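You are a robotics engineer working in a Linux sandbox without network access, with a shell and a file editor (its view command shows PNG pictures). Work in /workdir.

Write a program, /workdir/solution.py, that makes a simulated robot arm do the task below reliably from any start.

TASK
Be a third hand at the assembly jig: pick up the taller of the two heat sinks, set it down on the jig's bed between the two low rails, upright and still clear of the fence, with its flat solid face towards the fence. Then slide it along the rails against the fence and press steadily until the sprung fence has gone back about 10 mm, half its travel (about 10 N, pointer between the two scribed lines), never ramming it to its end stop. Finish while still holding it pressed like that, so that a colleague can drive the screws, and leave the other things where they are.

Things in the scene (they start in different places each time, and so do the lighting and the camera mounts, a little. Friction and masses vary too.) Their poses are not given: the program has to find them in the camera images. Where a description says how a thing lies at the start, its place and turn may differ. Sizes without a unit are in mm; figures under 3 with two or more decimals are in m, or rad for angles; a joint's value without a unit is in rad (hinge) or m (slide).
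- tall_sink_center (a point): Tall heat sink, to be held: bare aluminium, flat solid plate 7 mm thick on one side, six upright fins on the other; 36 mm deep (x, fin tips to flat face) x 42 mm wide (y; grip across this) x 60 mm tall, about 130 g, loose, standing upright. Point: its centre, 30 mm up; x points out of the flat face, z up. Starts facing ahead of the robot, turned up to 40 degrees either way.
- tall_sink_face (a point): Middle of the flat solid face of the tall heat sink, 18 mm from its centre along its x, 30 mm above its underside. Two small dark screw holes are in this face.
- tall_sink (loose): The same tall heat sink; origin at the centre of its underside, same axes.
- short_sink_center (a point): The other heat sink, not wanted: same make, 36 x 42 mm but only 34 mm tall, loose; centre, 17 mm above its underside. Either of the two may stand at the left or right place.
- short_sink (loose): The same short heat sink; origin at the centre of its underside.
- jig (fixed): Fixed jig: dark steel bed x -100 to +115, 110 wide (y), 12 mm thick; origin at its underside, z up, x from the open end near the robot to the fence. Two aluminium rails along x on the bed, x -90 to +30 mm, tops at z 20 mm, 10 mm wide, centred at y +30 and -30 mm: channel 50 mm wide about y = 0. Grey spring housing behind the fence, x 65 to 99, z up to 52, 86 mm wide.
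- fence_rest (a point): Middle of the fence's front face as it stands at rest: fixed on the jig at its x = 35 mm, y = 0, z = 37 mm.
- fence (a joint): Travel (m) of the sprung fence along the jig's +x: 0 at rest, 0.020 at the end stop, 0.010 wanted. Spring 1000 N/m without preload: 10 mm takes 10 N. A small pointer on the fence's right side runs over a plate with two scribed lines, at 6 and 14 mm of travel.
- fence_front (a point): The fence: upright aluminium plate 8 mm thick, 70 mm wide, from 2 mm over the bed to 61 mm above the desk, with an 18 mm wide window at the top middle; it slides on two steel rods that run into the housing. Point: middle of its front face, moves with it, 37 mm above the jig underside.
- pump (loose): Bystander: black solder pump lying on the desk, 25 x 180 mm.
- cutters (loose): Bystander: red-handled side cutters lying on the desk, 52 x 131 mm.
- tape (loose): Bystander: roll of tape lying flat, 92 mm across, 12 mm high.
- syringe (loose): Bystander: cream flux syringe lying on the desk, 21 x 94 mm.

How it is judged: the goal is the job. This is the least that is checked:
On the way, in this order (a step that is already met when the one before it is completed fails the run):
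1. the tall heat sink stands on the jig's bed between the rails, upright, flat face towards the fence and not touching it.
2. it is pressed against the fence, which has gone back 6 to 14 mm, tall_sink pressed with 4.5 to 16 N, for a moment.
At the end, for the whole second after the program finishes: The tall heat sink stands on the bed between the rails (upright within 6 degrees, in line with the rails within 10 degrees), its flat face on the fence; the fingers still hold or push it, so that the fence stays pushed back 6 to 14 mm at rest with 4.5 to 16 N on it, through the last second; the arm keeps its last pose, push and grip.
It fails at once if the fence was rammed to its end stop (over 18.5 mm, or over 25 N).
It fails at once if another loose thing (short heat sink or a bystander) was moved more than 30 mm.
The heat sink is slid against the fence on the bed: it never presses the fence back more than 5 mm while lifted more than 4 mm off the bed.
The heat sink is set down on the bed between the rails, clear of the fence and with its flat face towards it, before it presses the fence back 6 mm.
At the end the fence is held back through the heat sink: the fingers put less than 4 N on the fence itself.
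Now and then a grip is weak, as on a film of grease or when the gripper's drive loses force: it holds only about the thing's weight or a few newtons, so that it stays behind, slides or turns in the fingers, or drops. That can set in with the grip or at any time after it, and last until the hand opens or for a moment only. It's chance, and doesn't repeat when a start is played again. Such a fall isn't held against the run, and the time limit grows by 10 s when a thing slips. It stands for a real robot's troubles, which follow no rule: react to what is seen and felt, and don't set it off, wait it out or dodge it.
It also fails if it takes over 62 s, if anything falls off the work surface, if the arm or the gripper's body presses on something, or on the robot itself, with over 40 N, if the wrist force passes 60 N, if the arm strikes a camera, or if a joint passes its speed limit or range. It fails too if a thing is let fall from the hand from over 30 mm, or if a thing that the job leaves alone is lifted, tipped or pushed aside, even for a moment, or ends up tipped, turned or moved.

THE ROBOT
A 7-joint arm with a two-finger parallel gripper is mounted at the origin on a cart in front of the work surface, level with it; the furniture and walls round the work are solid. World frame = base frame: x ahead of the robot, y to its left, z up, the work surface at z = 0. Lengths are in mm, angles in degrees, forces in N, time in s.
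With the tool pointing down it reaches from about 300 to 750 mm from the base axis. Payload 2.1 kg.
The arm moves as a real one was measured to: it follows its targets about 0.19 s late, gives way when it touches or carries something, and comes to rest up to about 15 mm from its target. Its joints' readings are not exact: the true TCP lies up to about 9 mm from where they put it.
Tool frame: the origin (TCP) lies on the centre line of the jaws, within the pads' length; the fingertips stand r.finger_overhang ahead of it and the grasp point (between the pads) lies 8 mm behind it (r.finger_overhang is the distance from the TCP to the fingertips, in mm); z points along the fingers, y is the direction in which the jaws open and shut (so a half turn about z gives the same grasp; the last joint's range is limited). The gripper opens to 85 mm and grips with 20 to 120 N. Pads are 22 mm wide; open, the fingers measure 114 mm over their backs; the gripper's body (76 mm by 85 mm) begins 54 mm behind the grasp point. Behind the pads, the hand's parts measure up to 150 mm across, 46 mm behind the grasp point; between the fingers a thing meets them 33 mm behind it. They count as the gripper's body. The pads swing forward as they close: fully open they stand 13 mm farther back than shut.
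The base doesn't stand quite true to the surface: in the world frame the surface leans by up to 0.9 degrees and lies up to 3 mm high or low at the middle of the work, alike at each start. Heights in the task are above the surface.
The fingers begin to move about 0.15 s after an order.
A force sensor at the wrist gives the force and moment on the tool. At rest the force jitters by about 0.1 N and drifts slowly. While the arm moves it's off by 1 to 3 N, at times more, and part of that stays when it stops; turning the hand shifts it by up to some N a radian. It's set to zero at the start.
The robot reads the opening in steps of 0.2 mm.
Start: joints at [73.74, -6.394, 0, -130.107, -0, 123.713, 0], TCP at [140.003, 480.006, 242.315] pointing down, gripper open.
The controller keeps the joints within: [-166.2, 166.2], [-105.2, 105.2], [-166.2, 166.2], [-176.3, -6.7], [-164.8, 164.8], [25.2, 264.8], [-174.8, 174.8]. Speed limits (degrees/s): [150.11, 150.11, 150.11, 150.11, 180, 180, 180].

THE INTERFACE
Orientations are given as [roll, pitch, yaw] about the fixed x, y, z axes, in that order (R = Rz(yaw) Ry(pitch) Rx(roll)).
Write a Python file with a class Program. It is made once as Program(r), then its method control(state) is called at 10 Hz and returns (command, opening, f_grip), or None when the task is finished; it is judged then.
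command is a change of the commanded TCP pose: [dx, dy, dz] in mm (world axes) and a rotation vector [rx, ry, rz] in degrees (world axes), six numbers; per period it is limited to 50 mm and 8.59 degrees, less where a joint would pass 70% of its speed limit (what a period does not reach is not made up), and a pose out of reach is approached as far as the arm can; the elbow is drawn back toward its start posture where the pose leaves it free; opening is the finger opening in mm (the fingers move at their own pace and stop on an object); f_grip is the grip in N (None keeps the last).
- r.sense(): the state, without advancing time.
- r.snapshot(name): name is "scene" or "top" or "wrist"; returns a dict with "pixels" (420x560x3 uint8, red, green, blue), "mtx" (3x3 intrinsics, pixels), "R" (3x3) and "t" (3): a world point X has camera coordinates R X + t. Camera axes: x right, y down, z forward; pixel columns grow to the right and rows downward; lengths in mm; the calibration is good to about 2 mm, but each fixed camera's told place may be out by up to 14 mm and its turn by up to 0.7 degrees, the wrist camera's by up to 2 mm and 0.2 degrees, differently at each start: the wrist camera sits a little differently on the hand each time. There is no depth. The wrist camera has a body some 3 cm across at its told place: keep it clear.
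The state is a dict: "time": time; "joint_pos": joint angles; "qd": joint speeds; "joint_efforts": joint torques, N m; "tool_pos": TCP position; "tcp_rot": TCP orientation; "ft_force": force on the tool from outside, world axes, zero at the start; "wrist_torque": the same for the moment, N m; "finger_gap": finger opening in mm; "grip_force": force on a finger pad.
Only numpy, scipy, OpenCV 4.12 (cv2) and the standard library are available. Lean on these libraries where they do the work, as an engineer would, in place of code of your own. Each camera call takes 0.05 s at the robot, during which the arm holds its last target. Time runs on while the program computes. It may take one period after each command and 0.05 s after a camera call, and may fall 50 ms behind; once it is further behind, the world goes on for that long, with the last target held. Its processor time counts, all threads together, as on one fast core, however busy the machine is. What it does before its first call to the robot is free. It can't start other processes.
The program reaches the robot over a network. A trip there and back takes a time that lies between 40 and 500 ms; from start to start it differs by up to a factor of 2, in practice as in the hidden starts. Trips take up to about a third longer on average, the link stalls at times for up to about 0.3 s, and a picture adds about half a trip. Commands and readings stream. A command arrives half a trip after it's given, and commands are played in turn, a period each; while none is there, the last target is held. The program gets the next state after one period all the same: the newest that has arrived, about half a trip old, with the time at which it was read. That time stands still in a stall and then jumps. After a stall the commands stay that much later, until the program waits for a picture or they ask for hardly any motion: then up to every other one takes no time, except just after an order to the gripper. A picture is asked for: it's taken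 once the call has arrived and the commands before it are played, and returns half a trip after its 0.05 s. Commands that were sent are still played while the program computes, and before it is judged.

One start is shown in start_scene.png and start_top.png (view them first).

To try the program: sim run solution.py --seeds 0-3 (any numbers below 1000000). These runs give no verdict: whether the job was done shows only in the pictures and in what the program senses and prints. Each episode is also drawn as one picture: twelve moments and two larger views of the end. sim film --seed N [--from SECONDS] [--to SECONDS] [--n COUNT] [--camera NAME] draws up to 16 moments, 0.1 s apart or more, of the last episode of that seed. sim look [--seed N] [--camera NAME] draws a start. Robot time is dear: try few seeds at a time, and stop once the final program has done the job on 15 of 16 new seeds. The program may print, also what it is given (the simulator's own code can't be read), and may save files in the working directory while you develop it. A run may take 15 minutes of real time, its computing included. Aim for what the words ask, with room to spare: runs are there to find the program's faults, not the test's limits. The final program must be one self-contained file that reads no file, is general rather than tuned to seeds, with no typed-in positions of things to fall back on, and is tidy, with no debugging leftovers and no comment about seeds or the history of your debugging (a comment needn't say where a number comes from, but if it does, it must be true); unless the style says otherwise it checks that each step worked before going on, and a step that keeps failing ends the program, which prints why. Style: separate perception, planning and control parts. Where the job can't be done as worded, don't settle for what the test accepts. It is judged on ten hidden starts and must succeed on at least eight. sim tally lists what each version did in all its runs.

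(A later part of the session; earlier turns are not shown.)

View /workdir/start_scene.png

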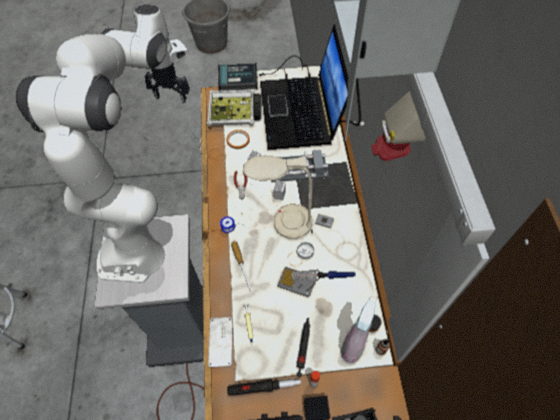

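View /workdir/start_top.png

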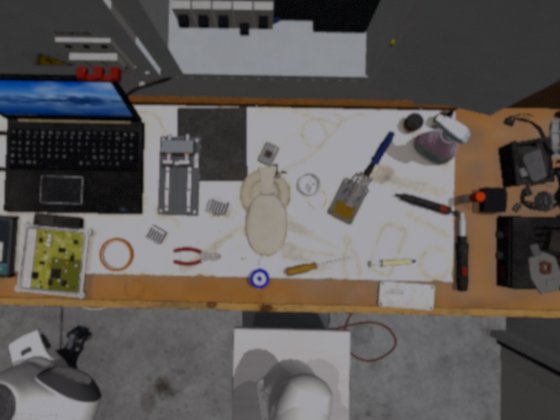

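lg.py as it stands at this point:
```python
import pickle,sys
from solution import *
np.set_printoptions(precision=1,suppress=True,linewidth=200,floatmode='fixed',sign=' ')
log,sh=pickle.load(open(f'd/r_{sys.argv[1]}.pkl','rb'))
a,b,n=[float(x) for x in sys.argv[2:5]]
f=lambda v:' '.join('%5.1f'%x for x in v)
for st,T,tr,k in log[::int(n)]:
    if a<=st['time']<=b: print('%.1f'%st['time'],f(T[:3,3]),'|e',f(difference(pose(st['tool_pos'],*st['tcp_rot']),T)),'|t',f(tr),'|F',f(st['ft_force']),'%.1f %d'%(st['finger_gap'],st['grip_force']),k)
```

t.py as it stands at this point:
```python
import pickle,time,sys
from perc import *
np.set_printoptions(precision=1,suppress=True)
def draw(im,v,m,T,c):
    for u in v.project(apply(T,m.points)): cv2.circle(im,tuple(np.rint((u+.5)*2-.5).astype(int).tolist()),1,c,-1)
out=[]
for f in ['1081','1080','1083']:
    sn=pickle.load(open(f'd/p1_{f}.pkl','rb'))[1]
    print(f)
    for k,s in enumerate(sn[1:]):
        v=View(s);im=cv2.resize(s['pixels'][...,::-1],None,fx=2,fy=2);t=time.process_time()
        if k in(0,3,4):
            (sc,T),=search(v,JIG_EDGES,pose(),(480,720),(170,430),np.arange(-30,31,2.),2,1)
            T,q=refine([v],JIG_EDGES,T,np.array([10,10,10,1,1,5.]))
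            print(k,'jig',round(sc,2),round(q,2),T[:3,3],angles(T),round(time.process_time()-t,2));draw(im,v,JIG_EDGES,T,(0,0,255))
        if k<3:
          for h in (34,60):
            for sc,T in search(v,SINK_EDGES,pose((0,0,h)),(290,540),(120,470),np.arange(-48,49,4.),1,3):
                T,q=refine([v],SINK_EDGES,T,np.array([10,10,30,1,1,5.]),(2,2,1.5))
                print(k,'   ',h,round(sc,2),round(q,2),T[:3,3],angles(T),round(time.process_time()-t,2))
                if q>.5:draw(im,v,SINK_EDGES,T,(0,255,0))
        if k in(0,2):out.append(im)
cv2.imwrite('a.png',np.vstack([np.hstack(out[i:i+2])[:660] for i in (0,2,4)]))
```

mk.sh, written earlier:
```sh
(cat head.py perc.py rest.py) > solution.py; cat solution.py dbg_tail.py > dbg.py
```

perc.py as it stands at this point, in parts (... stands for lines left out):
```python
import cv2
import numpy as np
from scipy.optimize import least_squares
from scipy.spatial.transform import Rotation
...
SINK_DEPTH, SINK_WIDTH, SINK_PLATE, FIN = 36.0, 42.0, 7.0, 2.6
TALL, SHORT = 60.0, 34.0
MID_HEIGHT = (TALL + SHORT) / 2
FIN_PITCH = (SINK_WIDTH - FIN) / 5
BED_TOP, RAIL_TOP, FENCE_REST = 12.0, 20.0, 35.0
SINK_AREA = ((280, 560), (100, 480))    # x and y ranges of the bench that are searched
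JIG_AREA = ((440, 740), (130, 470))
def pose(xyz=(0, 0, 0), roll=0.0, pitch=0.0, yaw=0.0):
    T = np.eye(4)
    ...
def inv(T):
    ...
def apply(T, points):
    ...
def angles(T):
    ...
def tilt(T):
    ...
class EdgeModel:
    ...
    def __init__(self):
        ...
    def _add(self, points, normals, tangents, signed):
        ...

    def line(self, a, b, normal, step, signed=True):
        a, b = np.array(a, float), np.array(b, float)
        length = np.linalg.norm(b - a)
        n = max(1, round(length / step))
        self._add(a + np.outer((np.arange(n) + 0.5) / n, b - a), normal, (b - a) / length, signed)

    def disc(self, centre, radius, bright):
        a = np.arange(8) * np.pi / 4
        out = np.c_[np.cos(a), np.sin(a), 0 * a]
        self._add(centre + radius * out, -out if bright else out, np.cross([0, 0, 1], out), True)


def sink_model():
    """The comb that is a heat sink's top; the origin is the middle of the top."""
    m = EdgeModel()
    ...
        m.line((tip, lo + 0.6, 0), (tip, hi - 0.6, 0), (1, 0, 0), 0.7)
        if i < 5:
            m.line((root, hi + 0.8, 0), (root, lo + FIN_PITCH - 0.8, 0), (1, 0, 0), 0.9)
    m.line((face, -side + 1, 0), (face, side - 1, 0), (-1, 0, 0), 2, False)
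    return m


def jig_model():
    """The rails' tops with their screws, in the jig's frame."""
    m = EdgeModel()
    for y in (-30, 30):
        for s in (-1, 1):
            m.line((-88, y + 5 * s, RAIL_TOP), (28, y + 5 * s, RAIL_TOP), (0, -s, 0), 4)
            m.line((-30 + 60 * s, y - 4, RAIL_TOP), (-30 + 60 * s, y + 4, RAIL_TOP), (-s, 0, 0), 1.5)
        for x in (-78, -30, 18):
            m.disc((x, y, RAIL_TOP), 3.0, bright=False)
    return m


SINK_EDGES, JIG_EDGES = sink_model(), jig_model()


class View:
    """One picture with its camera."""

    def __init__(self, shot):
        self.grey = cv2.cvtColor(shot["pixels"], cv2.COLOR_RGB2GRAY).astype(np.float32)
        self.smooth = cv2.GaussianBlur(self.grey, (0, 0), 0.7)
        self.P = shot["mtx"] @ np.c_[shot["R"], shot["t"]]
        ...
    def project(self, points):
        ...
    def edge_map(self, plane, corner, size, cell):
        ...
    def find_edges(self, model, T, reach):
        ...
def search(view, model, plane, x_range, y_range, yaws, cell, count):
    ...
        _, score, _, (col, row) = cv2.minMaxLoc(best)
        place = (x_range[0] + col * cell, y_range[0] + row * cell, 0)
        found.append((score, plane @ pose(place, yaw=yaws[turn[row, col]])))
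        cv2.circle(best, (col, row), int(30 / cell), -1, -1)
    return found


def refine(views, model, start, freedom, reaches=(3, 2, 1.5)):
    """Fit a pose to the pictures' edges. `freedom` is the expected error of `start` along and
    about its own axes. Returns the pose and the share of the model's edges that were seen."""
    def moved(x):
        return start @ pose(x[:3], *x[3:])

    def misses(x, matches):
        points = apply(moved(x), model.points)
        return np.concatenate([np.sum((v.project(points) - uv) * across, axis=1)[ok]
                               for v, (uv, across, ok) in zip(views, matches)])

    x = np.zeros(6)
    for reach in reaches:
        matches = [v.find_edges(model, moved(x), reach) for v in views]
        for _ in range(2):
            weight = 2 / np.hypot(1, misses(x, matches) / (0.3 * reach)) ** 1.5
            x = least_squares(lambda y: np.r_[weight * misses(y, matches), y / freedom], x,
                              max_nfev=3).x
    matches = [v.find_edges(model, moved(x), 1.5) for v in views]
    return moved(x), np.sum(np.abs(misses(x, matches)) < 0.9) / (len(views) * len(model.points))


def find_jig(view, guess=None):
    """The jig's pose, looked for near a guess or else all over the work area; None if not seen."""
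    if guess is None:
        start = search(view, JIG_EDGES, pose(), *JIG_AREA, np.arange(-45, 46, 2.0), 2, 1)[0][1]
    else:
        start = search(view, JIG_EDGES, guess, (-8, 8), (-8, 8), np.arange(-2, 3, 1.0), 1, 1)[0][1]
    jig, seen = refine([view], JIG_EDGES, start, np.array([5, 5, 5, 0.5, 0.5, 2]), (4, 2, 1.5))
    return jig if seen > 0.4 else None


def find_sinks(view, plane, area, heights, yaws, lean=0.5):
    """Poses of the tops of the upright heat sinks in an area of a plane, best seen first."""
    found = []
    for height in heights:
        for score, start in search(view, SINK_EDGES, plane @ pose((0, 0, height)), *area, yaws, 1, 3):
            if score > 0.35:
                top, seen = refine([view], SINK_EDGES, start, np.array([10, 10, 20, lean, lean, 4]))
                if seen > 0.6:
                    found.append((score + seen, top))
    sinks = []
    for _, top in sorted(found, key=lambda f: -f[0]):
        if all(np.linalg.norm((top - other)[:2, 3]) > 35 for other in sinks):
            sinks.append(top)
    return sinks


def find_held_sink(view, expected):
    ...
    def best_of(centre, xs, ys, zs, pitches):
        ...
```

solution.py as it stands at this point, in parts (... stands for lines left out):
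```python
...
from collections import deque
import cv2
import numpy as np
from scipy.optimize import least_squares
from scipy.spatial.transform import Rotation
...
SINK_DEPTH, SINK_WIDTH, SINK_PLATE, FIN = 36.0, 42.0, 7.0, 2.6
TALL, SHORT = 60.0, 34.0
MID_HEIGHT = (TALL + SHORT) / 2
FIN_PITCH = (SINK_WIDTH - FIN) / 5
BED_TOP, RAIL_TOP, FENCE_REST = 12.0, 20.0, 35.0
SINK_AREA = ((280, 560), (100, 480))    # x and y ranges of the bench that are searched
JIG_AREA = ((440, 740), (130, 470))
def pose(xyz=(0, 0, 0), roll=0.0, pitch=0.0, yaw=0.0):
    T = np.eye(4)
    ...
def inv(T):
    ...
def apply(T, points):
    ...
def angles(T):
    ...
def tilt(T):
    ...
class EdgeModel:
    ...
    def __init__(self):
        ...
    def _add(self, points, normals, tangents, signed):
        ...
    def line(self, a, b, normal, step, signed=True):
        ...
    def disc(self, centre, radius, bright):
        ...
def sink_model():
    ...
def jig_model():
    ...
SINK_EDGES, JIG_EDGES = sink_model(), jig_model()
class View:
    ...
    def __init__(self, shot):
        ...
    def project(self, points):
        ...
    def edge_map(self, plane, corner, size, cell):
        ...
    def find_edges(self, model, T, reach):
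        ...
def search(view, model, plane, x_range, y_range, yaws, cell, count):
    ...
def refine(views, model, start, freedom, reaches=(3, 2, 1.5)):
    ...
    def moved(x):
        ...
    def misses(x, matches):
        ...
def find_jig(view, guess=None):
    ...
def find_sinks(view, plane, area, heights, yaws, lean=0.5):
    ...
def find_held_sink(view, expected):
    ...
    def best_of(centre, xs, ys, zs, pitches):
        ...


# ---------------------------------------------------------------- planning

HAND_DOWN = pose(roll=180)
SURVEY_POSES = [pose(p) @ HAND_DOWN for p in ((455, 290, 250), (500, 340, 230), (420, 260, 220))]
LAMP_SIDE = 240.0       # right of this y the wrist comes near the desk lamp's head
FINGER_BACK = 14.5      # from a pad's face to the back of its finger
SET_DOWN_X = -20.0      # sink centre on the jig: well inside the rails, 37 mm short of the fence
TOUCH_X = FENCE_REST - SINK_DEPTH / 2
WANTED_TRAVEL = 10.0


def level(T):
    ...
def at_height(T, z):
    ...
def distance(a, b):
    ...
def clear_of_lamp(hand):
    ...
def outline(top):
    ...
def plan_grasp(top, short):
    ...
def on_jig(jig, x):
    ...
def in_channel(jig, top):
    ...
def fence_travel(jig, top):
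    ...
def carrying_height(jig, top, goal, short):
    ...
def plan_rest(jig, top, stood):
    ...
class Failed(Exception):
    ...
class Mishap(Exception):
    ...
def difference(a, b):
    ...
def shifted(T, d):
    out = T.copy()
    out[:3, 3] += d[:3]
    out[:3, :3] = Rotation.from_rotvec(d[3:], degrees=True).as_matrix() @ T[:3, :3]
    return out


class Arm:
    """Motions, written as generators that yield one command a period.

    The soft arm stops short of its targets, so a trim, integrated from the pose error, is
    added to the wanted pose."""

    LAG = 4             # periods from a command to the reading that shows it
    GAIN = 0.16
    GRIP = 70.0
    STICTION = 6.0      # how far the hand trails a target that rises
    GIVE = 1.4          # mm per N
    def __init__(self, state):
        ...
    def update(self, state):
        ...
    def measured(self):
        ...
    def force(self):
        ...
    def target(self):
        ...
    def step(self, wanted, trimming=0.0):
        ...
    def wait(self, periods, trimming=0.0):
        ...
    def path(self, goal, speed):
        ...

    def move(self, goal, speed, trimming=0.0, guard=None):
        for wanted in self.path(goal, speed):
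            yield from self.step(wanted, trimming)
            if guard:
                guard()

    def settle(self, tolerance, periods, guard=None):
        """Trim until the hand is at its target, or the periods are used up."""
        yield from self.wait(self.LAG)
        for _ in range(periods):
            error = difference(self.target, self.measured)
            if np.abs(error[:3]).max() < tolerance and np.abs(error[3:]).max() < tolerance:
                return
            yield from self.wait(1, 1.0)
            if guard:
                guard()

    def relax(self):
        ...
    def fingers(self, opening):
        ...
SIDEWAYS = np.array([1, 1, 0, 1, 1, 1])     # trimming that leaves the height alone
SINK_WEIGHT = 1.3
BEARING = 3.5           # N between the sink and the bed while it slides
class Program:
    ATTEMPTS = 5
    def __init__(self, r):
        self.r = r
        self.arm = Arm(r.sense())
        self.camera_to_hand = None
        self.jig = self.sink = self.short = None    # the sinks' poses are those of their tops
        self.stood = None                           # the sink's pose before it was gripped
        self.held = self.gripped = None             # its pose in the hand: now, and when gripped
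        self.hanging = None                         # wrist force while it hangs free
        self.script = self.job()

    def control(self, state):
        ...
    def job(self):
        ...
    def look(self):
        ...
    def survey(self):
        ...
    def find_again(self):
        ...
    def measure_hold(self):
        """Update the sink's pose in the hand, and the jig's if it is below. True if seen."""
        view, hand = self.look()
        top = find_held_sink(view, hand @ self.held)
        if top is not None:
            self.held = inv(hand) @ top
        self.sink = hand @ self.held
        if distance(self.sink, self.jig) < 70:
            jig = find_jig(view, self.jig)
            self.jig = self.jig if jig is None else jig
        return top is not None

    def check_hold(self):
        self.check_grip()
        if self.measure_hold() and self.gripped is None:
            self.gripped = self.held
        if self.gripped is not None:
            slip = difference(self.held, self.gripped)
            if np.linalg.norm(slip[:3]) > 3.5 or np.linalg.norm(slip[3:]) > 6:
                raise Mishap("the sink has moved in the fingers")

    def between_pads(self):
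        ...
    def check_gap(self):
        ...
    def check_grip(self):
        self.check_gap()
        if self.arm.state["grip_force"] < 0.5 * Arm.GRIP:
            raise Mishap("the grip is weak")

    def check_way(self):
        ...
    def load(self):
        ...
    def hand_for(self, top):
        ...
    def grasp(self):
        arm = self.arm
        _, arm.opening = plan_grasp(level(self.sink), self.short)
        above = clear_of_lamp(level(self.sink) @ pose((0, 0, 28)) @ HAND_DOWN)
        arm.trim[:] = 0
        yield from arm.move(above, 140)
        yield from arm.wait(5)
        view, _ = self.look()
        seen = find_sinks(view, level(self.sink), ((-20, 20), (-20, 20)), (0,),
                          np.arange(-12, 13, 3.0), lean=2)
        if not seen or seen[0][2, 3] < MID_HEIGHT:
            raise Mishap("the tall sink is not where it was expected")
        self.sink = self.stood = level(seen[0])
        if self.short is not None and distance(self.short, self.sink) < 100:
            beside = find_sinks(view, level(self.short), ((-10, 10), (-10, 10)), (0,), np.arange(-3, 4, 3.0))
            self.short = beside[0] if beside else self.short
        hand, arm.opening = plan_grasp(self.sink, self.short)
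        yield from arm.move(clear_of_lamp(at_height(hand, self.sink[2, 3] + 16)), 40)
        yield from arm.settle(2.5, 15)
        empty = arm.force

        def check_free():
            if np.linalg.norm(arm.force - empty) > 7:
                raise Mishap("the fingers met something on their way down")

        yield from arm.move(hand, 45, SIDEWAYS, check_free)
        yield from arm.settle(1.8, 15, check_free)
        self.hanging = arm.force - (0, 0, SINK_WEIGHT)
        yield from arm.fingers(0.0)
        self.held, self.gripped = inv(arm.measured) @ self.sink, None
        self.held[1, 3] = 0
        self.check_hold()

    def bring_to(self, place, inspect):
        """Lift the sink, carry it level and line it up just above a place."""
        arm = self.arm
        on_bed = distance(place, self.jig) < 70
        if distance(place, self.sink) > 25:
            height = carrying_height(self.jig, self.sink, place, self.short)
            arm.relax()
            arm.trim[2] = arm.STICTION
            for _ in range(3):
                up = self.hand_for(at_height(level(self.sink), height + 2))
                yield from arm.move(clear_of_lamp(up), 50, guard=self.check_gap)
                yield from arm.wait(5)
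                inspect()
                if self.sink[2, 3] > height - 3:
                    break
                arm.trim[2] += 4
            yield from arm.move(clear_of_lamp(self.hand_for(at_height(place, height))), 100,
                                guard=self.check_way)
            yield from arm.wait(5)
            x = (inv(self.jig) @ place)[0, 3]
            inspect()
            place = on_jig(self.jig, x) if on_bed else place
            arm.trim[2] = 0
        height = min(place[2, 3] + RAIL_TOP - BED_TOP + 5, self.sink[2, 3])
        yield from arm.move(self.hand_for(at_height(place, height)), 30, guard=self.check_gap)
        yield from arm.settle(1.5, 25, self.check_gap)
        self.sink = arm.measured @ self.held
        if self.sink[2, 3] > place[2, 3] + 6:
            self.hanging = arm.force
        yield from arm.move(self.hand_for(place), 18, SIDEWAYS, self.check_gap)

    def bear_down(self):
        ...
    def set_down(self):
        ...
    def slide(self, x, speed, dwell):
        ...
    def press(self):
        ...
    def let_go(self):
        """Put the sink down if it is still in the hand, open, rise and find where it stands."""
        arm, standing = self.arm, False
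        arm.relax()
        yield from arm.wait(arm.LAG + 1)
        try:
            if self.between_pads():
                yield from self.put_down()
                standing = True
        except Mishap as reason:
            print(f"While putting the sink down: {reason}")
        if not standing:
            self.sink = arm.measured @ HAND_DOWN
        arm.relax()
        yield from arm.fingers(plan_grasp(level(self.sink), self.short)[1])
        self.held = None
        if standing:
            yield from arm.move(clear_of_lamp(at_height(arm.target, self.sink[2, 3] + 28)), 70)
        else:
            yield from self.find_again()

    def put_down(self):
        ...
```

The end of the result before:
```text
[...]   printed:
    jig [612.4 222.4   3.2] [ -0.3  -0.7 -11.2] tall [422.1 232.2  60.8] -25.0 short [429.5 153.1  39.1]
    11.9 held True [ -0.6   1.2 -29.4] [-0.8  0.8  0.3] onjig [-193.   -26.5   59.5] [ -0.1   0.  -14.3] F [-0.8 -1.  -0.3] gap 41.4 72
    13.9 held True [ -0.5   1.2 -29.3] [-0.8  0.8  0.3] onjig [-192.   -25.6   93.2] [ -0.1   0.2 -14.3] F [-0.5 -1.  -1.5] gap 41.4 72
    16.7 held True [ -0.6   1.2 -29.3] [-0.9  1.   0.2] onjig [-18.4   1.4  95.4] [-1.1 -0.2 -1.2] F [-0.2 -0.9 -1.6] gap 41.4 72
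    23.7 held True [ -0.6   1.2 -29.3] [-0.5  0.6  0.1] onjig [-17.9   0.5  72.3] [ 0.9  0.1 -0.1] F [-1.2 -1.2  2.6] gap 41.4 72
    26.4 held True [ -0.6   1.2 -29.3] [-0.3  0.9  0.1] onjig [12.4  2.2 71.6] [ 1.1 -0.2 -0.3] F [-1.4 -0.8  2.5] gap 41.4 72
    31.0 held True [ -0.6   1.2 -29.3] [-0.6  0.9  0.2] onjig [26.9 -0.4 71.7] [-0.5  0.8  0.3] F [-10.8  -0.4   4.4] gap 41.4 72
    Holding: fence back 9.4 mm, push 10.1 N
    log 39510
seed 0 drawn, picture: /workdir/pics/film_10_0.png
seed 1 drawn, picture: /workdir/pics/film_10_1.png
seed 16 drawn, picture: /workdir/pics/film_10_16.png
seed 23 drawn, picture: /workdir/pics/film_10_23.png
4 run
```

```bash
cd /workdir; python3 lg.py 20178 14 32 3;echo; python3 lg.py 68560 28 46 4; cat > q.py <<'E'
import pickle,sys,solution as S
from solution import *
ref=S.refine; rec=[]
def r(v,m,*a): 
    o=ref(v,m,*a); rec.append(('j' if m is JIG_EDGES else 's')+'%.2f'%o[1]); return o
S.refine=r
for key in sys.argv[1:]:
    log,sh=pickle.load(open(f'd/r_{key}.pkl','rb')); rec.clear()
    for s in sh:
        v=View(s); rec.append('|')
        if s['jig'] is None: find_jig(v); find_sinks(v,pose(),SINK_AREA,(TALL,SHORT),np.arange(-88,89,4.))
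        elif s['held'] is None: find_sinks(v,level(s['sink']),((-20,20),(-20,20)),(0,),np.arange(-12,13,3.),lean=2)
        else:
            hand=v.camera@s['c2h']; find_held_sink(v,hand@s['held'])
            if distance(hand,s['jig'])<70: find_jig(v,s['jig'])
    print(key,' '.join(rec))
E
python3 q.py 20178 68560 72001 39510
```

View /workdir/pics/film_10_23.png

```text
14.2 519.7 306.1  65.2 |e -45.0  34.5   4.5  -0.1  -0.9   9.3 |t   0.0   0.0   6.0   0.0   0.0   0.0 |F   0.4   0.7  -0.7 41.4 71 bring_to/move
14.5 549.5 280.0  64.9 |e -43.5  31.6   4.9  -0.2  -0.9   8.9 |t   0.0   0.0   6.0   0.0   0.0   0.0 |F   1.1  -0.5  -0.2 41.4 71 bring_to/move
14.8 573.8 258.8  64.6 |e -37.4  25.7   4.6  -0.3  -0.9   7.7 |t   0.0   0.0   6.0   0.0   0.0   0.0 |F   0.7  -0.3   0.3 41.4 71 bring_to/move
15.1 589.7 244.9  64.4 |e -27.1  16.6   4.4  -0.3  -0.9   5.6 |t   0.0   0.0   6.0   0.0   0.0   0.0 |F   0.5  -0.5  -0.2 41.4 71 bring_to/move
15.4 595.2 240.1  64.4 |e -13.5   5.2   3.8  -0.4  -1.0   3.0 |t   0.0   0.0   6.0   0.0   0.0   0.0 |F   1.2  -1.5  -1.1 41.4 71 bring_to/move
15.6 595.2 240.1  64.4 |e  -3.8  -2.7   3.3  -0.4  -1.0   1.2 |t   0.0   0.0   6.0   0.0   0.0   0.0 |F   1.4  -1.4  -1.0 41.4 71 bring_to/wait
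16.0 594.9 240.1  63.7 |e  -1.6  -3.5   3.7  -0.4  -1.0   0.7 |t   0.0   0.0   0.0   0.0   0.0   0.0 |F   0.7  -0.7  -1.1 41.4 71 bring_to/move
16.6 591.9 240.1  57.2 |e   0.6  -2.4   9.0  -0.1  -0.7   0.6 |t   0.0   0.0   0.0   0.0   0.0   0.0 |F   0.5  -1.1  -0.8 41.4 71 bring_to/move
16.9 590.9 240.1  54.8 |e  -1.8  -2.6   3.8  -0.2   0.0   0.5 |t   0.0   0.0   0.0   0.0   0.0   0.0 |F   1.0  -1.1  -0.8 41.4 71 bring_to/settle/wait
17.1 590.9 240.1  54.8 |e  -4.3  -1.9  -1.0  -0.2   0.5   0.4 |t   0.0   0.0   0.0   0.0   0.0   0.0 |F   0.6  -0.7  -0.6 41.4 71 bring_to/settle/wait
17.5 590.9 240.1  54.8 |e  -4.8  -1.7  -1.8  -0.1   0.6   0.3 |t   1.9   0.8   0.8   0.1  -0.3  -0.2 |F   0.7  -1.0  -1.1 41.4 71 bring_to/settle/wait
17.8 590.9 240.1  54.8 |e  -4.9  -1.8  -2.0  -0.1   0.7   0.2 |t   3.8   1.6   1.8   0.1  -0.6  -0.3 |F   0.6  -1.0  -1.0 41.4 71 bring_to/settle/wait
18.1 590.9 240.1  54.8 |e  -4.1  -1.4  -1.7  -0.1   0.5   0.1 |t   5.8   2.4   2.7   0.2  -0.9  -0.4 |F   0.7  -0.6  -0.7 41.4 71 bring_to/settle/wait
18.4 590.9 240.1  54.8 |e  -2.4  -0.6  -0.7  -0.1   0.2  -0.0 |t   7.2   2.8   3.2   0.2  -1.0  -0.4 |F   0.8  -1.0  -0.8 41.4 71 bring_to/settle/wait
18.6 590.9 240.1  53.6 |e  -0.8  -0.1   1.7  -0.0  -0.0  -0.0 |t   7.9   2.9   3.3   0.3  -1.1  -0.3 |F   0.6  -0.8  -1.2 41.4 71 bring_to/move
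19.0 590.9 240.1  48.3 |e   0.1   0.1   7.6   0.0  -0.1  -0.0 |t   8.0   2.9   3.3   0.3  -1.0  -0.3 |F   0.7  -0.9  -1.0 41.4 71 bring_to/move
19.3 590.9 240.1  43.1 |e   0.1  -0.0  11.2   0.0  -0.1  -0.0 |t   7.9   2.9   3.3   0.2  -0.9  -0.3 |F   0.2  -0.9  -0.9 41.4 71 bring_to/move
19.6 590.9 240.1  41.8 |e  -0.3  -0.3   6.1  -0.0  -0.0  -0.0 |t   7.9   3.0   2.6   0.2  -0.9  -0.3 |F   0.9  -1.1  -1.0 41.4 71 set_down/bear_down/wait
19.9 590.9 240.1  41.8 |e  -0.4  -0.3   2.0  -0.0   0.0   0.0 |t   8.1   3.1   0.5   0.3  -0.9  -0.3 |F   0.6  -1.1  -1.0 41.4 71 set_down/bear_down/wait
20.2 590.9 240.1  41.8 |e  -0.1  -0.1   0.7  -0.0   0.0   0.0 |t   8.2   3.2  -1.6   0.3  -0.9  -0.3 |F   0.8  -1.1  -0.7 41.4 71 set_down/bear_down/wait
20.5 590.9 240.1  41.8 |e   0.3   0.1  -0.5  -0.0  -0.0   0.0 |t   8.2   3.2  -3.7   0.3  -0.9  -0.3 |F   0.4  -1.1   0.8 41.4 71 set_down/bear_down/wait
20.8 590.9 240.1  41.8 |e   0.6   0.2  -0.5   0.0  -0.1  -0.0 |t   7.9   3.1  -5.8   0.3  -0.9  -0.3 |F   0.3  -1.0   1.3 41.4 71 set_down/bear_down/wait
21.1 590.9 240.1  41.8 |e   0.8   0.3  -0.6   0.0  -0.1  -0.0 |t   7.7   3.0  -7.2   0.3  -0.8  -0.3 |F   0.2  -1.1   2.4 41.4 71 set_down/wait
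21.4 590.9 240.1  41.8 |e   0.9   0.3  -0.6   0.0  -0.1  -0.0 |t   7.7   3.0  -7.2   0.3  -0.8  -0.3 |F   0.0  -1.1   3.4 41.4 71 set_down/wait
22.0 592.9 239.7  41.8 |e  -1.1   0.8  -0.7   0.1  -0.1  -0.0 |t   7.2   2.9  -7.0   0.2  -0.8  -0.3 |F  -0.1  -1.1   3.8 41.4 71 press/slide
22.1 598.5 238.4  41.9 |e  -6.7   2.1  -0.7   0.2  -0.1  -0.0 |t   6.9   2.8  -6.8   0.2  -0.7  -0.3 |F  -0.2  -0.9   3.4 41.4 71 press/slide
22.6 606.1 236.6  42.0 |e -12.4   3.8  -0.8   0.4  -0.1  -0.1 |t   6.8   2.4  -6.7   0.2  -0.6  -0.3 |F  -0.5  -0.7   3.3 41.4 71 press/slide
22.9 613.7 234.8  42.1 |e -14.7   4.8  -0.8   0.5  -0.3  -0.2 |t   7.7   1.6  -6.5   0.1  -0.5  -0.2 |F  -0.4  -0.5   3.9 41.4 71 press/slide
23.2 619.3 233.5  42.2 |e -11.2   4.8  -0.6   0.7  -0.8  -0.4 |t   8.4   0.5  -6.3  -0.1  -0.1  -0.1 |F  -0.6  -0.5   3.7 41.4 71 press/slide
23.5 621.3 233.1  42.2 |e  -3.9   3.8  -0.5   0.6  -1.1  -0.5 |t   7.9  -0.7  -6.0  -0.4   0.4   0.2 |F  -0.3  -0.1   3.5 41.4 71 press/slide
23.8 621.3 233.1  42.2 |e   2.1   2.1  -0.7   0.4  -0.9  -0.6 |t   6.7  -1.7  -5.8  -0.6   0.9   0.5 |F   0.2  -0.4   3.6 41.4 71 press/slide
24.6 621.6 233.0  42.2 |e   4.4   1.1  -1.0  -0.1  -0.1  -0.4 |t   4.8  -2.3  -5.6  -0.6   1.1   0.7 |F   0.6  -0.0   2.9 41.4 71 press/slide
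24.9 623.3 232.6  42.2 |e   2.7   1.4  -0.9  -0.1  -0.1  -0.4 |t   2.9  -2.8  -5.6  -0.6   1.2   0.9 |F   0.7  -0.0   2.9 41.4 71 press/slide
25.2 626.0 232.0  42.0 |e   0.1   1.8  -0.9  -0.0  -0.0  -0.2 |t   1.0  -3.2  -5.5  -0.5   1.2   1.0 |F   0.7  -0.1   3.4 41.4 71 press/slide
25.5 629.2 231.2  41.9 |e  -3.0   1.7  -0.7   0.0   0.0  -0.1 |t   3.7  -4.5  -5.2  -0.5   1.2   1.0 |F   0.6  -0.1   3.3 41.4 71 press/slide
25.8 632.3 230.4  41.8 |e  -5.0   0.1  -0.5   0.0   0.3   0.0 |t   7.7  -5.3  -5.0  -0.5   1.1   1.0 |F  -1.0   0.1   3.0 41.4 71 press/slide
26.1 634.7 229.8  41.7 |e  -5.3  -0.2  -0.3  -0.1   0.7   0.1 |t  11.3  -5.4  -4.8  -0.4   0.9   0.9 |F  -3.1   0.1   3.9 41.4 71 press/slide
26.4 635.9 229.6  41.6 |e  -4.6  -0.5  -0.1  -0.2   1.1   0.0 |t  13.7  -5.3  -4.4  -0.3   0.4   0.9 |F  -5.4  -0.1   4.4 41.4 71 press/slide
26.7 636.0 229.5  41.6 |e  -3.4  -0.8  -0.0  -0.2   1.2   0.0 |t  15.0  -4.8  -3.9  -0.2  -0.2   0.8 |F  -7.0  -0.2   4.7 41.4 71 press/slide
26.9 636.0 229.5  41.6 |e  -3.3  -0.8  -0.0  -0.2   1.2   0.0 |t  15.9  -4.5  -3.5  -0.2  -0.5   0.8 |F  -7.0  -0.2   4.6 41.4 71 press/slide
27.3 636.0 229.5  41.6 |e  -3.3  -0.8  -0.0  -0.2   1.2   0.0 |t  17.0  -4.3  -3.2  -0.1  -0.9   0.8 |F  -7.0  -0.2   4.5 41.4 71 press/slide
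27.6 636.0 229.5  41.6 |e  -3.3  -0.8  -0.0  -0.2   1.2   0.0 |t  18.6  -3.9  -2.7  -0.0  -1.5   0.8 |F  -7.0  -0.2   4.5 41.4 71 press/slide
27.9 636.0 229.5  41.6 |e  -3.2  -0.8   0.0  -0.2   1.2   0.0 |t  20.1  -3.5  -2.2   0.1  -2.1   0.8 |F  -7.0  -0.2   3.5 41.4 71 press/slide
28.2 636.0 229.5  41.6 |e  -2.2  -0.8   0.0  -0.2   1.0   0.1 |t  21.4  -3.1  -2.1   0.2  -2.6   0.8 |F  -7.8  -0.5   3.2 41.4 71 press/slide
28.4 636.0 229.5  41.6 |e  -1.4  -0.5  -0.0  -0.2   0.8   0.1 |t  21.9  -2.9  -2.0   0.3  -2.8   0.7 |F  -8.5  -0.5   3.5 41.4 71 press/slide
28.8 636.0 229.5  41.6 |e  -0.4  -0.2  -0.1  -0.1   0.5   0.1 |t  21.9  -2.9  -2.0   0.3  -2.8   0.7 |F  -9.0  -0.5   3.6 41.4 71 press/wait
29.1 636.0 229.5  41.6 |e  -0.1  -0.1  -0.1  -0.1   0.5   0.1 |t  21.9  -2.9  -2.0   0.3  -2.8   0.7 |F  -9.3  -0.4   4.2 41.4 71 press/wait
29.4 636.0 229.5  41.6 |e  -0.1  -0.1  -0.1  -0.1   0.5   0.1 |t  21.9  -2.9  -2.0   0.3  -2.8   0.7 |F  -9.3  -0.5   4.2 41.4 71 press/wait

28.1 620.8 294.0  40.4 |e   0.9  -0.4  -2.3  -0.4   1.0   0.0 |t  13.0   2.9  -3.7   0.8  -0.1   0.4 |F  -6.2  -1.7   3.2 41.6 39 press/slide
28.5 620.8 294.0  40.4 |e   0.9  -0.4  -2.3  -0.4   1.0   0.0 |t  13.0   2.9  -3.7   0.8  -0.1   0.4 |F  -6.2  -1.7   3.2 41.6 39 press/wait
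28.9 620.8 294.0  40.4 |e   0.9  -0.4  -2.3  -0.4   1.0   0.0 |t  13.0   2.9  -3.7   0.8  -0.1   0.4 |F  -6.2  -1.7   3.2 41.6 39 press/wait
29.7 621.8 293.7  38.1 |e  -0.1  -0.1  -0.1  -0.0   0.0   0.0 |t   0.0   0.0   0.0   0.0   0.0   0.0 |F  -5.4  -1.0   3.5 41.6 39 let_go/wait
30.5 618.8 293.0  38.0 |e   2.3   0.6  -0.5  -0.0   0.1   0.0 |t   0.0   0.0   0.0   0.0   0.0   0.0 |F  -4.3  -1.1   3.6 41.6 38 let_go/put_down/move
30.9 612.4 291.5  37.9 |e   7.8   1.9  -1.2  -0.1   0.2   0.0 |t   0.0   0.0   0.0   0.0   0.0   0.0 |F  -3.4  -0.9   4.1 41.6 38 let_go/put_down/move
31.3 618.5 292.9  36.1 |e  -1.6  -0.5  -0.1  -0.0   0.1   0.0 |t   0.0   0.0   0.0   0.0   0.0   0.0 |F  -0.7   0.2   2.5 41.6 37 let_go/fingers/wait
31.7 618.5 292.9  36.1 |e  -1.7  -0.6  -0.3  -0.1   0.1   0.0 |t   0.0   0.0   0.0   0.0   0.0   0.0 |F  -0.8   0.0  -0.0 64.0 0 let_go/fingers/wait
32.1 618.5 292.9  46.7 |e  -1.8  -0.6 -10.9  -0.1   0.1   0.0 |t   0.0   0.0   0.0   0.0   0.0   0.0 |F  -0.9   0.0   0.2 64.0 0 let_go/move
32.5 618.5 292.9  79.5 |e  -1.3  -0.4 -43.1  -0.0   0.1   0.0 |t   0.0   0.0   0.0   0.0   0.0   0.0 |F  -1.3  -0.5  -1.0 64.0 0 let_go/move
32.9 618.5 292.9  97.4 |e   0.4   0.2 -36.9   0.1  -0.2  -0.0 |t   0.0   0.0   0.0   0.0   0.0   0.0 |F  -2.1   0.2  -0.3 64.0 0 let_go/move
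33.3 613.4 289.4  97.4 |e   9.3   5.4  -6.2  -0.5  -0.4   0.0 |t   0.0   0.0   0.0   0.0   0.0   0.0 |F  -0.6  -0.4   0.7 64.0 0 grasp/wait
33.7 613.4 289.4  97.4 |e   5.3   2.7  -7.3  -0.7  -0.0  -0.0 |t   0.0   0.0   0.0   0.0   0.0   0.0 |F  -0.5   0.1   0.3 64.0 0 grasp/wait
34.5 611.6 288.2  87.2 |e   5.9   3.3   3.6  -0.7   0.0   0.1 |t   0.0   0.0   0.0   0.0   0.0   0.0 |F  -0.4  -0.1   0.2 64.0 0 grasp/move
34.9 611.4 288.0  86.2 |e   2.1   1.3  -1.0  -0.9   0.4   0.1 |t   0.0   0.0   0.0   0.0   0.0   0.0 |F  -0.4  -0.7  -0.2 64.0 0 grasp/settle/wait
35.2 611.4 288.0  86.2 |e   0.7   0.5  -3.5  -0.9   0.4   0.1 |t  -0.3  -0.3   1.7   0.4  -0.2  -0.0 |F  -0.6  -0.0   0.3 64.0 0 grasp/settle/wait
35.7 611.4 288.0  86.2 |e   1.9   1.1  -3.5  -0.7   0.2  -0.0 |t  -1.2  -0.8   3.9   0.9  -0.4  -0.1 |F  -0.6  -0.1   0.3 64.0 0 grasp/settle/wait
36.1 611.4 288.0  86.2 |e   2.5   0.5  -3.0  -0.3  -0.1  -0.4 |t  -2.8  -1.3   6.1   1.2  -0.4   0.1 |F  -0.5  -0.1   0.2 64.0 0 grasp/settle/wait
36.4 611.4 288.0  76.2 |e   1.2  -0.5   9.5  -0.1  -0.1  -0.4 |t  -3.9  -1.2   6.1   1.3  -0.3   0.3 |F  -0.8  -0.3   0.2 64.0 0 grasp/move
36.9 611.4 288.0  55.0 |e  -1.7  -1.7  26.4   0.0  -0.1  -0.1 |t  -3.7  -0.5   6.1   1.3  -0.2   0.5 |F  -0.6   0.1  -0.1 64.0 0 grasp/move
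37.2 611.4 288.0  40.8 |e  -5.6  -3.4  25.6   0.0  -0.0   0.0 |t  -1.2   1.4   6.1   1.3  -0.2   0.5 |F  -0.8   0.1   0.5 64.0 0 grasp/move
37.6 611.4 288.0  40.2 |e  -6.4  -3.7   7.8  -0.0   0.1   0.1 |t  -0.6   2.0   6.1   1.3  -0.2   0.4 |F  -0.2   0.1   0.0 64.0 0 grasp/settle/wait
38.0 611.4 288.0  40.2 |e  -6.1  -3.6   6.3  -0.0   0.1   0.1 |t   1.3   3.7   4.2   1.3  -0.2   0.4 |F  -0.6  -0.2   0.3 64.0 0 grasp/settle/wait
38.5 611.4 288.0  40.2 |e  -4.8  -3.0   5.9   0.0  -0.0   0.1 |t   3.9   5.8   1.6   1.3  -0.2   0.4 |F  -0.5   0.2   0.4 64.0 0 grasp/settle/wait
38.8 611.4 288.0  40.2 |e  -2.0  -1.7   3.1   0.0  -0.1   0.1 |t   5.8   7.2  -0.7   1.3  -0.2   0.3 |F  -0.5  -0.2   0.4 64.0 0 grasp/settle/wait
39.3 611.4 288.0  40.2 |e   0.9  -0.2   0.3   0.1  -0.1   0.1 |t   6.0   7.4  -1.1   1.3  -0.2   0.3 |F  -0.8   0.2   0.5 64.0 0 grasp/fingers/wait
39.6 611.4 288.0  40.2 |e   2.4   1.4   0.4   0.2  -0.3   0.1 |t   6.0   7.4  -1.1   1.3  -0.2   0.3 |F  -0.9  -0.2  -0.6 41.4 72 grasp/fingers/wait
40.4 611.4 288.0  40.2 |e   2.3   1.4  -0.1   0.2  -0.2   0.1 |t   5.6   7.2  -1.8   1.2  -0.2   0.3 |F  -1.6  -0.3   1.6 41.4 72 set_down/wait
41.2 611.8 288.3  40.2 |e   2.0   1.2  -0.0   0.2  -0.2   0.1 |t   4.9   6.8  -2.0   1.2  -0.1   0.3 |F  -1.5  -0.4   1.6 41.4 72 press/slide
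41.6 614.2 289.8  40.2 |e  -0.5  -0.3  -0.0  -0.0  -0.2   0.0 |t   5.8   6.4  -2.2   1.0   0.1   0.3 |F  -1.5  -0.4   1.6 41.4 72 press/slide
42.0 617.9 292.0  40.1 |e  -3.5  -2.2   0.0  -0.3  -0.2  -0.0 |t  10.5   7.2  -2.4   0.9   0.2   0.2 |F  -2.7  -0.9   2.3 41.4 72 press/slide
42.4 620.8 293.8  40.1 |e  -3.5  -2.6   0.0  -0.5   0.0  -0.1 |t  14.5   8.2  -2.1   1.0   0.3   0.2 |F  -5.8  -2.2   3.5 41.4 72 press/slide
42.8 621.6 294.3  40.1 |e  -1.8  -1.5   0.2  -0.7   0.7  -0.1 |t  15.8   8.8  -1.5   1.3   0.0   0.3 |F  -8.1  -3.4   4.3 41.4 72 press/slide
43.2 621.6 294.3  40.1 |e  -1.1  -1.1   0.2  -0.7   0.9  -0.1 |t  16.4   9.5  -0.7   1.7  -0.5   0.3 |F  -8.9  -3.4   4.4 41.4 72 press/slide
43.6 621.6 294.3  40.1 |e  -1.1  -1.1   0.2  -0.6   1.0  -0.1 |t  17.1  10.2   0.1   2.1  -1.1   0.4 |F  -8.6  -3.4   4.5 41.4 72 press/slide
44.0 621.6 294.3  40.1 |e  -1.1  -1.0   0.3  -0.5   1.0  -0.0 |t  17.8  10.8   1.0   2.4  -1.8   0.4 |F  -8.9  -3.7   4.9 41.4 72 press/slide
44.4 621.6 294.3  40.1 |e  -0.4  -0.3   0.4  -0.3   0.8  -0.0 |t  17.9  11.0   1.2   2.5  -1.9   0.4 |F  -9.7  -3.9   3.3 41.4 72 press/wait
44.8 621.6 294.3  40.1 |e   0.0   0.0   0.3  -0.2   0.7  -0.0 |t  17.9  11.0   1.2   2.5  -1.9   0.4 |F -10.0  -4.5   3.8 41.4 72 press/wait
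20178 | j1.00 s0.99 s0.59 s0.18 s1.00 s0.72 s0.18 | s0.88 | s0.96 | s0.95 | s0.96 j0.63 | s0.92 j0.55 | s0.95 j0.72 | s0.95 j0.74
Traceback (most recent call last):
  File "/workdir/q.py", line 12, in <module>
    elif s['held'] is None: find_sinks(v,level(s['sink']),((-20,20),(-20,20)),(0,),np.arange(-12,13,3.),lean=2)
                                         ~~~~~^^^^^^^^^^^
  File "/workdir/solution.py", line 281, in level
    return pose(T[:3, 3], yaw=angles(T)[2])
                ~^^^^^^^
TypeError: 'NoneType' object is not subscriptable
```

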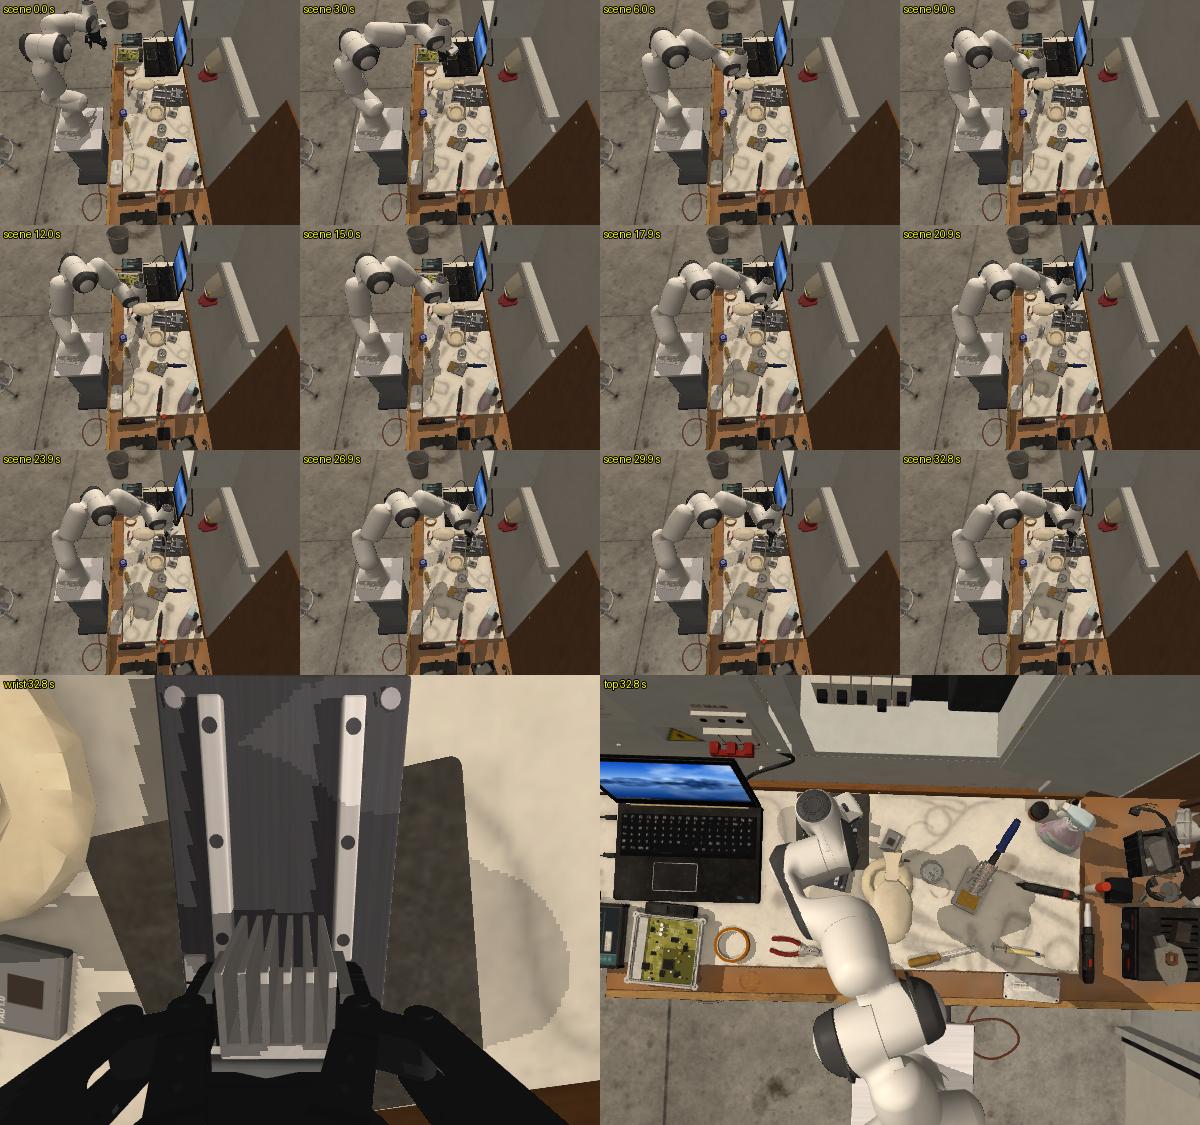

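```bash
cd /workdir; sed -i "s/if s\['jig'\] is None:/if s['jig'] is None or s['sink'] is None or v.camera[2,3]>330:/" q.py; python3 q.py 68560 72001 39510; cat > t.py <<'E'
import pickle
from solution import *
np.set_printoptions(precision=1,suppress=True)
s=pickle.load(open('d/r_68560.pkl','rb'))[1][0];v=View(s)
for h in (60,34):
  for sc,T in search(v,SINK_EDGES,pose((0,0,h)),*SINK_AREA,np.arange(-88,89,4.),1,3):
    T2,q=refine([v],SINK_EDGES,T,np.array([10,10,20,.5,.5,4]));print(h,sc,q,T[:3,3],T2[:3,3],angles(T2))
cv2.imwrite('a.png',cv2.resize(s['pixels'][:280,50:380,::-1],None,fx=3,fy=3,interpolation=cv2.INTER_CUBIC))
E
python3 t.py
```

View /workdir/a.png

```text
68560 | j1.00 s0.98 s0.45 s0.24 s0.98 s0.48 s0.29 | j1.00 s0.99 s0.96 s0.96 s1.00 s0.22 | s0.95 | s0.95 | s0.96 | s0.96 j0.63 | s0.93 j0.29 | s0.89 j0.73 | s0.95 j0.84 | s0.96 j0.83 | s0.91 | s0.95 j0.77 | s0.95 j0.77 | s0.95 j0.86
72001 | j0.99 s0.92 s0.94 s0.41 s0.94 s0.92 s0.27 | s0.93 | s0.97 | s0.96 | s0.96 j0.67 | s0.96 j0.62 | s0.93 j0.73 | s0.96 j0.86
39510 | j1.00 s0.89 s0.72 s0.27 s0.73 s0.93 s0.36 | s0.85 | s0.91 | s0.88 | s0.93 j0.56 | s0.95 j0.45 | s0.92 j0.52 | s0.91 j0.67
60 0.7500067949295044 0.975609756097561 [373. 156.  60.] [371.8 146.2  36.8] [  0.3  -0.2 -12.5]
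60 0.5329358577728271 0.4451219512195122 [438. 269.  60.] [438.9 268.5  55.8] [ -0.1   0.  -33.8]
60 0.37696030735969543 0.24390243902439024 [357. 263.  60.] [356.1 262.6  50.5] [ -0.    0.  -68.9]
34 0.924081563949585 0.975609756097561 [372. 145.  34.] [371.8 145.9  35.8] [  0.2  -0.2 -12.5]
34 0.6276215314865112 0.4817073170731707 [444. 267.  34.] [446.  266.3  25.3] [ -0.    0.  -34.2]
34 0.4232326149940491 0.2926829268292683 [518. 227.  34.] [523.1 225.1  21.8] [ -0.1   0.  -83.1]
```

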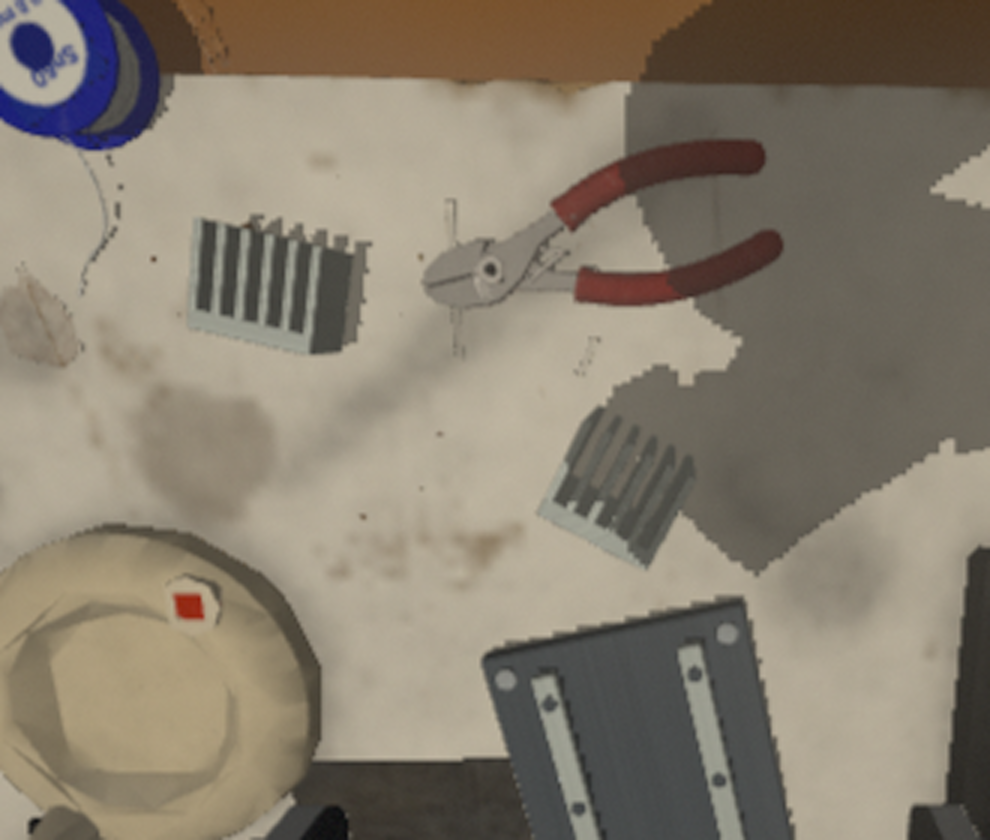

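```bash
cd /workdir; python3 - <<'E'
s=open('perc.py').read()
a=s.index("def jig_model"); b=s.index("class View")
s=s[:a]+'''def jig_model(up_to):
    """The rails' tops with their screws, in the jig's frame, as far as x = up_to."""
    m = EdgeModel()
    for y in (-30, 30):
        for s in (-1, 1):
            m.line((-88, y + 5 * s, RAIL_TOP), (min(up_to, 28), y + 5 * s, RAIL_TOP), (0, -s, 0), 4)
        for x, inward in ((-90, 1), (30, -1)):
            if x < up_to:
                m.line((x, y - 4, RAIL_TOP), (x, y + 4, RAIL_TOP), (inward, 0, 0), 1.2)
        for x in (-78, -30, 18):
            if x < up_to:
                m.screw((x, y, RAIL_TOP), 3.0)
    return m


SINK_EDGES = sink_model()


'''+s[b:]
s=s.replace('''    def disc(self, centre, radius, bright):
        a = np.arange(8) * np.pi / 4
        out = np.c_[np.cos(a), np.sin(a), 0 * a]
        self._add(centre + radius * out, -out if bright else out, np.cross([0, 0, 1], out), True)''','''    def screw(self, centre, radius):
        a = np.arange(12) * np.pi / 6
        out = np.c_[np.cos(a), np.sin(a), 0 * a]
        self._add(centre + radius * out, out, np.cross([0, 0, 1], out), True)''')
a=s.index("def find_jig"); b=s.index("def find_sinks")
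s=s[:a]+'''def find_jig(view):
    """The jig's pose, looked for all over the work area; None if it is not seen."""
    model = jig_model(np.inf)
    start = search(view, model, pose(), *JIG_AREA, np.arange(-45, 46, 2.0), 2, 1)[0][1]
    jig, seen = refine([view], model, start, np.array([5, 5, 5, 0.5, 0.5, 2]), (4, 2, 1.5))
    return jig if seen > 0.55 else None


def track_jig(view, guess, top):
    """The jig's pose from the rails that the held sink and the fingers leave in sight."""
    model = jig_model(max((inv(guess) @ top)[0, 3] - 5, -50))
    start = search(view, model, guess, (-8, 8), (-8, 8), np.arange(-2, 2.1), 0.7, 1)[0][1]
    fits = [refine([view], model, T, np.array([5, 5, 5, 0.4, 0.4, 2]), (4, 2, 1.5)) for T in (start, guess)]
    jig, seen = max(fits, key=lambda fit: fit[1])
    return jig if seen > 0.55 else guess


'''+s[b:]
# single-view fit
a=s.index("def refine"); b=s.index("def find_jig")
s=s[:a]+'''def refine(view, model, start, freedom, reaches=(3, 2, 1.5)):
    """Fit a pose to the picture's edges. `freedom` is the expected error of `start` along and
    about its own axes. Returns the pose and the share of the model's edges that were seen."""
    def moved(x):
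        return start @ pose(x[:3], *x[3:])

    def misses(x, edges):
        uv, across, found = edges
        return np.sum((view.project(apply(moved(x), model.points)) - uv) * across, axis=1)[found]

    x = np.zeros(6)
    for reach in reaches:
        edges = view.find_edges(model, moved(x), reach)
        for _ in range(2):
            weight = 2 / np.hypot(1, misses(x, edges) / (0.3 * reach)) ** 1.5
            x = least_squares(lambda y: np.r_[weight * misses(y, edges), y / freedom], x, max_nfev=3).x
    close = np.abs(misses(x, view.find_edges(model, moved(x), 1.5))) < 0.9
    return moved(x), close.sum() / len(model.points)


'''+s[b:]
s=s.replace("refine([view],","refine(view,")
open('perc.py','w').write(s)

s=open('rest.py').read()
s=s.replace('''            jig = find_jig(view, self.jig)
            self.jig = self.jig if jig is None else jig
''','''            self.jig = track_jig(view, self.jig, self.sink)
''')
s=s.replace("< 0.5 * Arm.GRIP","< 0.75 * Arm.GRIP")
s=s.replace('''        self.hanging = None  ''','''        self.jaw_centre = 0.0                       # the hand's y midway between the pads, as seen
        self.hanging = None  ''')
s=s.replace('''            self.gripped = self.held
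''','''            self.gripped, self.jaw_centre = self.held, self.held[1, 3]
''')
s=s.replace('''        hand, arm.opening = plan_grasp(self.sink, self.short)
''','''        hand, arm.opening = plan_grasp(self.sink, self.short)
        hand = hand @ pose((0, -self.jaw_centre, 0))
''')
s=s.replace("self.held[1, 3] = 0\n","self.held[1, 3] = self.jaw_centre\n")
s=s.replace("pose((0, 0, 28)) @ HAND_DOWN","pose((0, 0, LOOK_HEIGHT)) @ HAND_DOWN").replace("self.sink[2, 3] + 28","self.sink[2, 3] + LOOK_HEIGHT")
s=s.replace("FINGER_BACK =","LOOK_HEIGHT = 38.0      # of the TCP above a sink's top, for a close look\nFINGER_BACK =")
s=s.replace("        yield from arm.settle(2.5, 15)\n","        yield from arm.settle(2.5, 15, SIDEWAYS)\n")
s=s.replace("arm.settle(1.8, 15, check_free)","arm.settle(1.8, 15, guard=check_free)").replace("arm.settle(1.5, 25, self.check_gap)","arm.settle(1.5, 25, guard=self.check_gap)")
s=s.replace("def settle(self, tolerance, periods, guard=None):","def settle(self, tolerance, periods, trimming=1.0, guard=None):")
s=s.replace('''            error = difference(self.target, self.measured)
            if np.abs(error[:3]).max() < tolerance and np.abs(error[3:]).max() < tolerance:
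                return
            yield from self.wait(1, 1.0)''','''            if np.abs(difference(self.target, self.measured) * trimming).max() < tolerance:
                return
            yield from self.wait(1, trimming)''')
s=s.replace("GIVE = 1.4 ","GIVE = 1.5 ")
open('rest.py','w').write(s)
s=open('q.py').read()
s=s.replace("('j' if m is JIG_EDGES else 's')","('s' if m is SINK_EDGES else 'j')").replace("find_jig(v,s['jig'])","track_jig(v,s['jig'],hand@s['held'])")
open('q.py','w').write(s)
E
sh mk.sh; python3 q.py 20178 68560 72001 39510
```

```text
20178 | j1.00 s0.99 s0.59 s0.18 s1.00 s0.72 s0.18 | s0.88 | s0.96 | s0.95 | s0.96 j0.88 j0.44 | s0.92 j0.78 j0.81 | s0.95 j0.81 j0.80 | s0.95 j0.83 j0.82
68560 | j1.00 s0.98 s0.45 s0.24 s0.98 s0.48 s0.29 | j1.00 s0.99 s0.96 s0.96 s1.00 s0.22 | s0.95 | s0.95 | s0.96 | s0.96 j0.93 j0.74 | s0.93 j0.84 j0.84 | s0.89 j0.92 j0.91 | s0.95 j0.87 j0.86 | s0.96 j0.93 j0.92 | s0.91 | s0.95 j0.88 j0.89 | s0.95 j0.88 j0.87 | s0.95 j0.89 j0.92
72001 | j0.99 s0.92 s0.94 s0.41 s0.94 s0.92 s0.27 | s0.93 | s0.97 | s0.96 | s0.96 j0.92 j0.52 | s0.96 j0.91 j0.92 | s0.93 j0.91 j0.91 | s0.96 j0.89 j0.89
39510 | j1.00 s0.89 s0.72 s0.27 s0.73 s0.93 s0.36 | s0.85 | s0.91 | s0.88 | s0.93 j0.84 j0.43 | s0.95 j0.74 j0.73 | s0.92 j0.71 j0.70 | s0.91 j0.68 j0.71
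```

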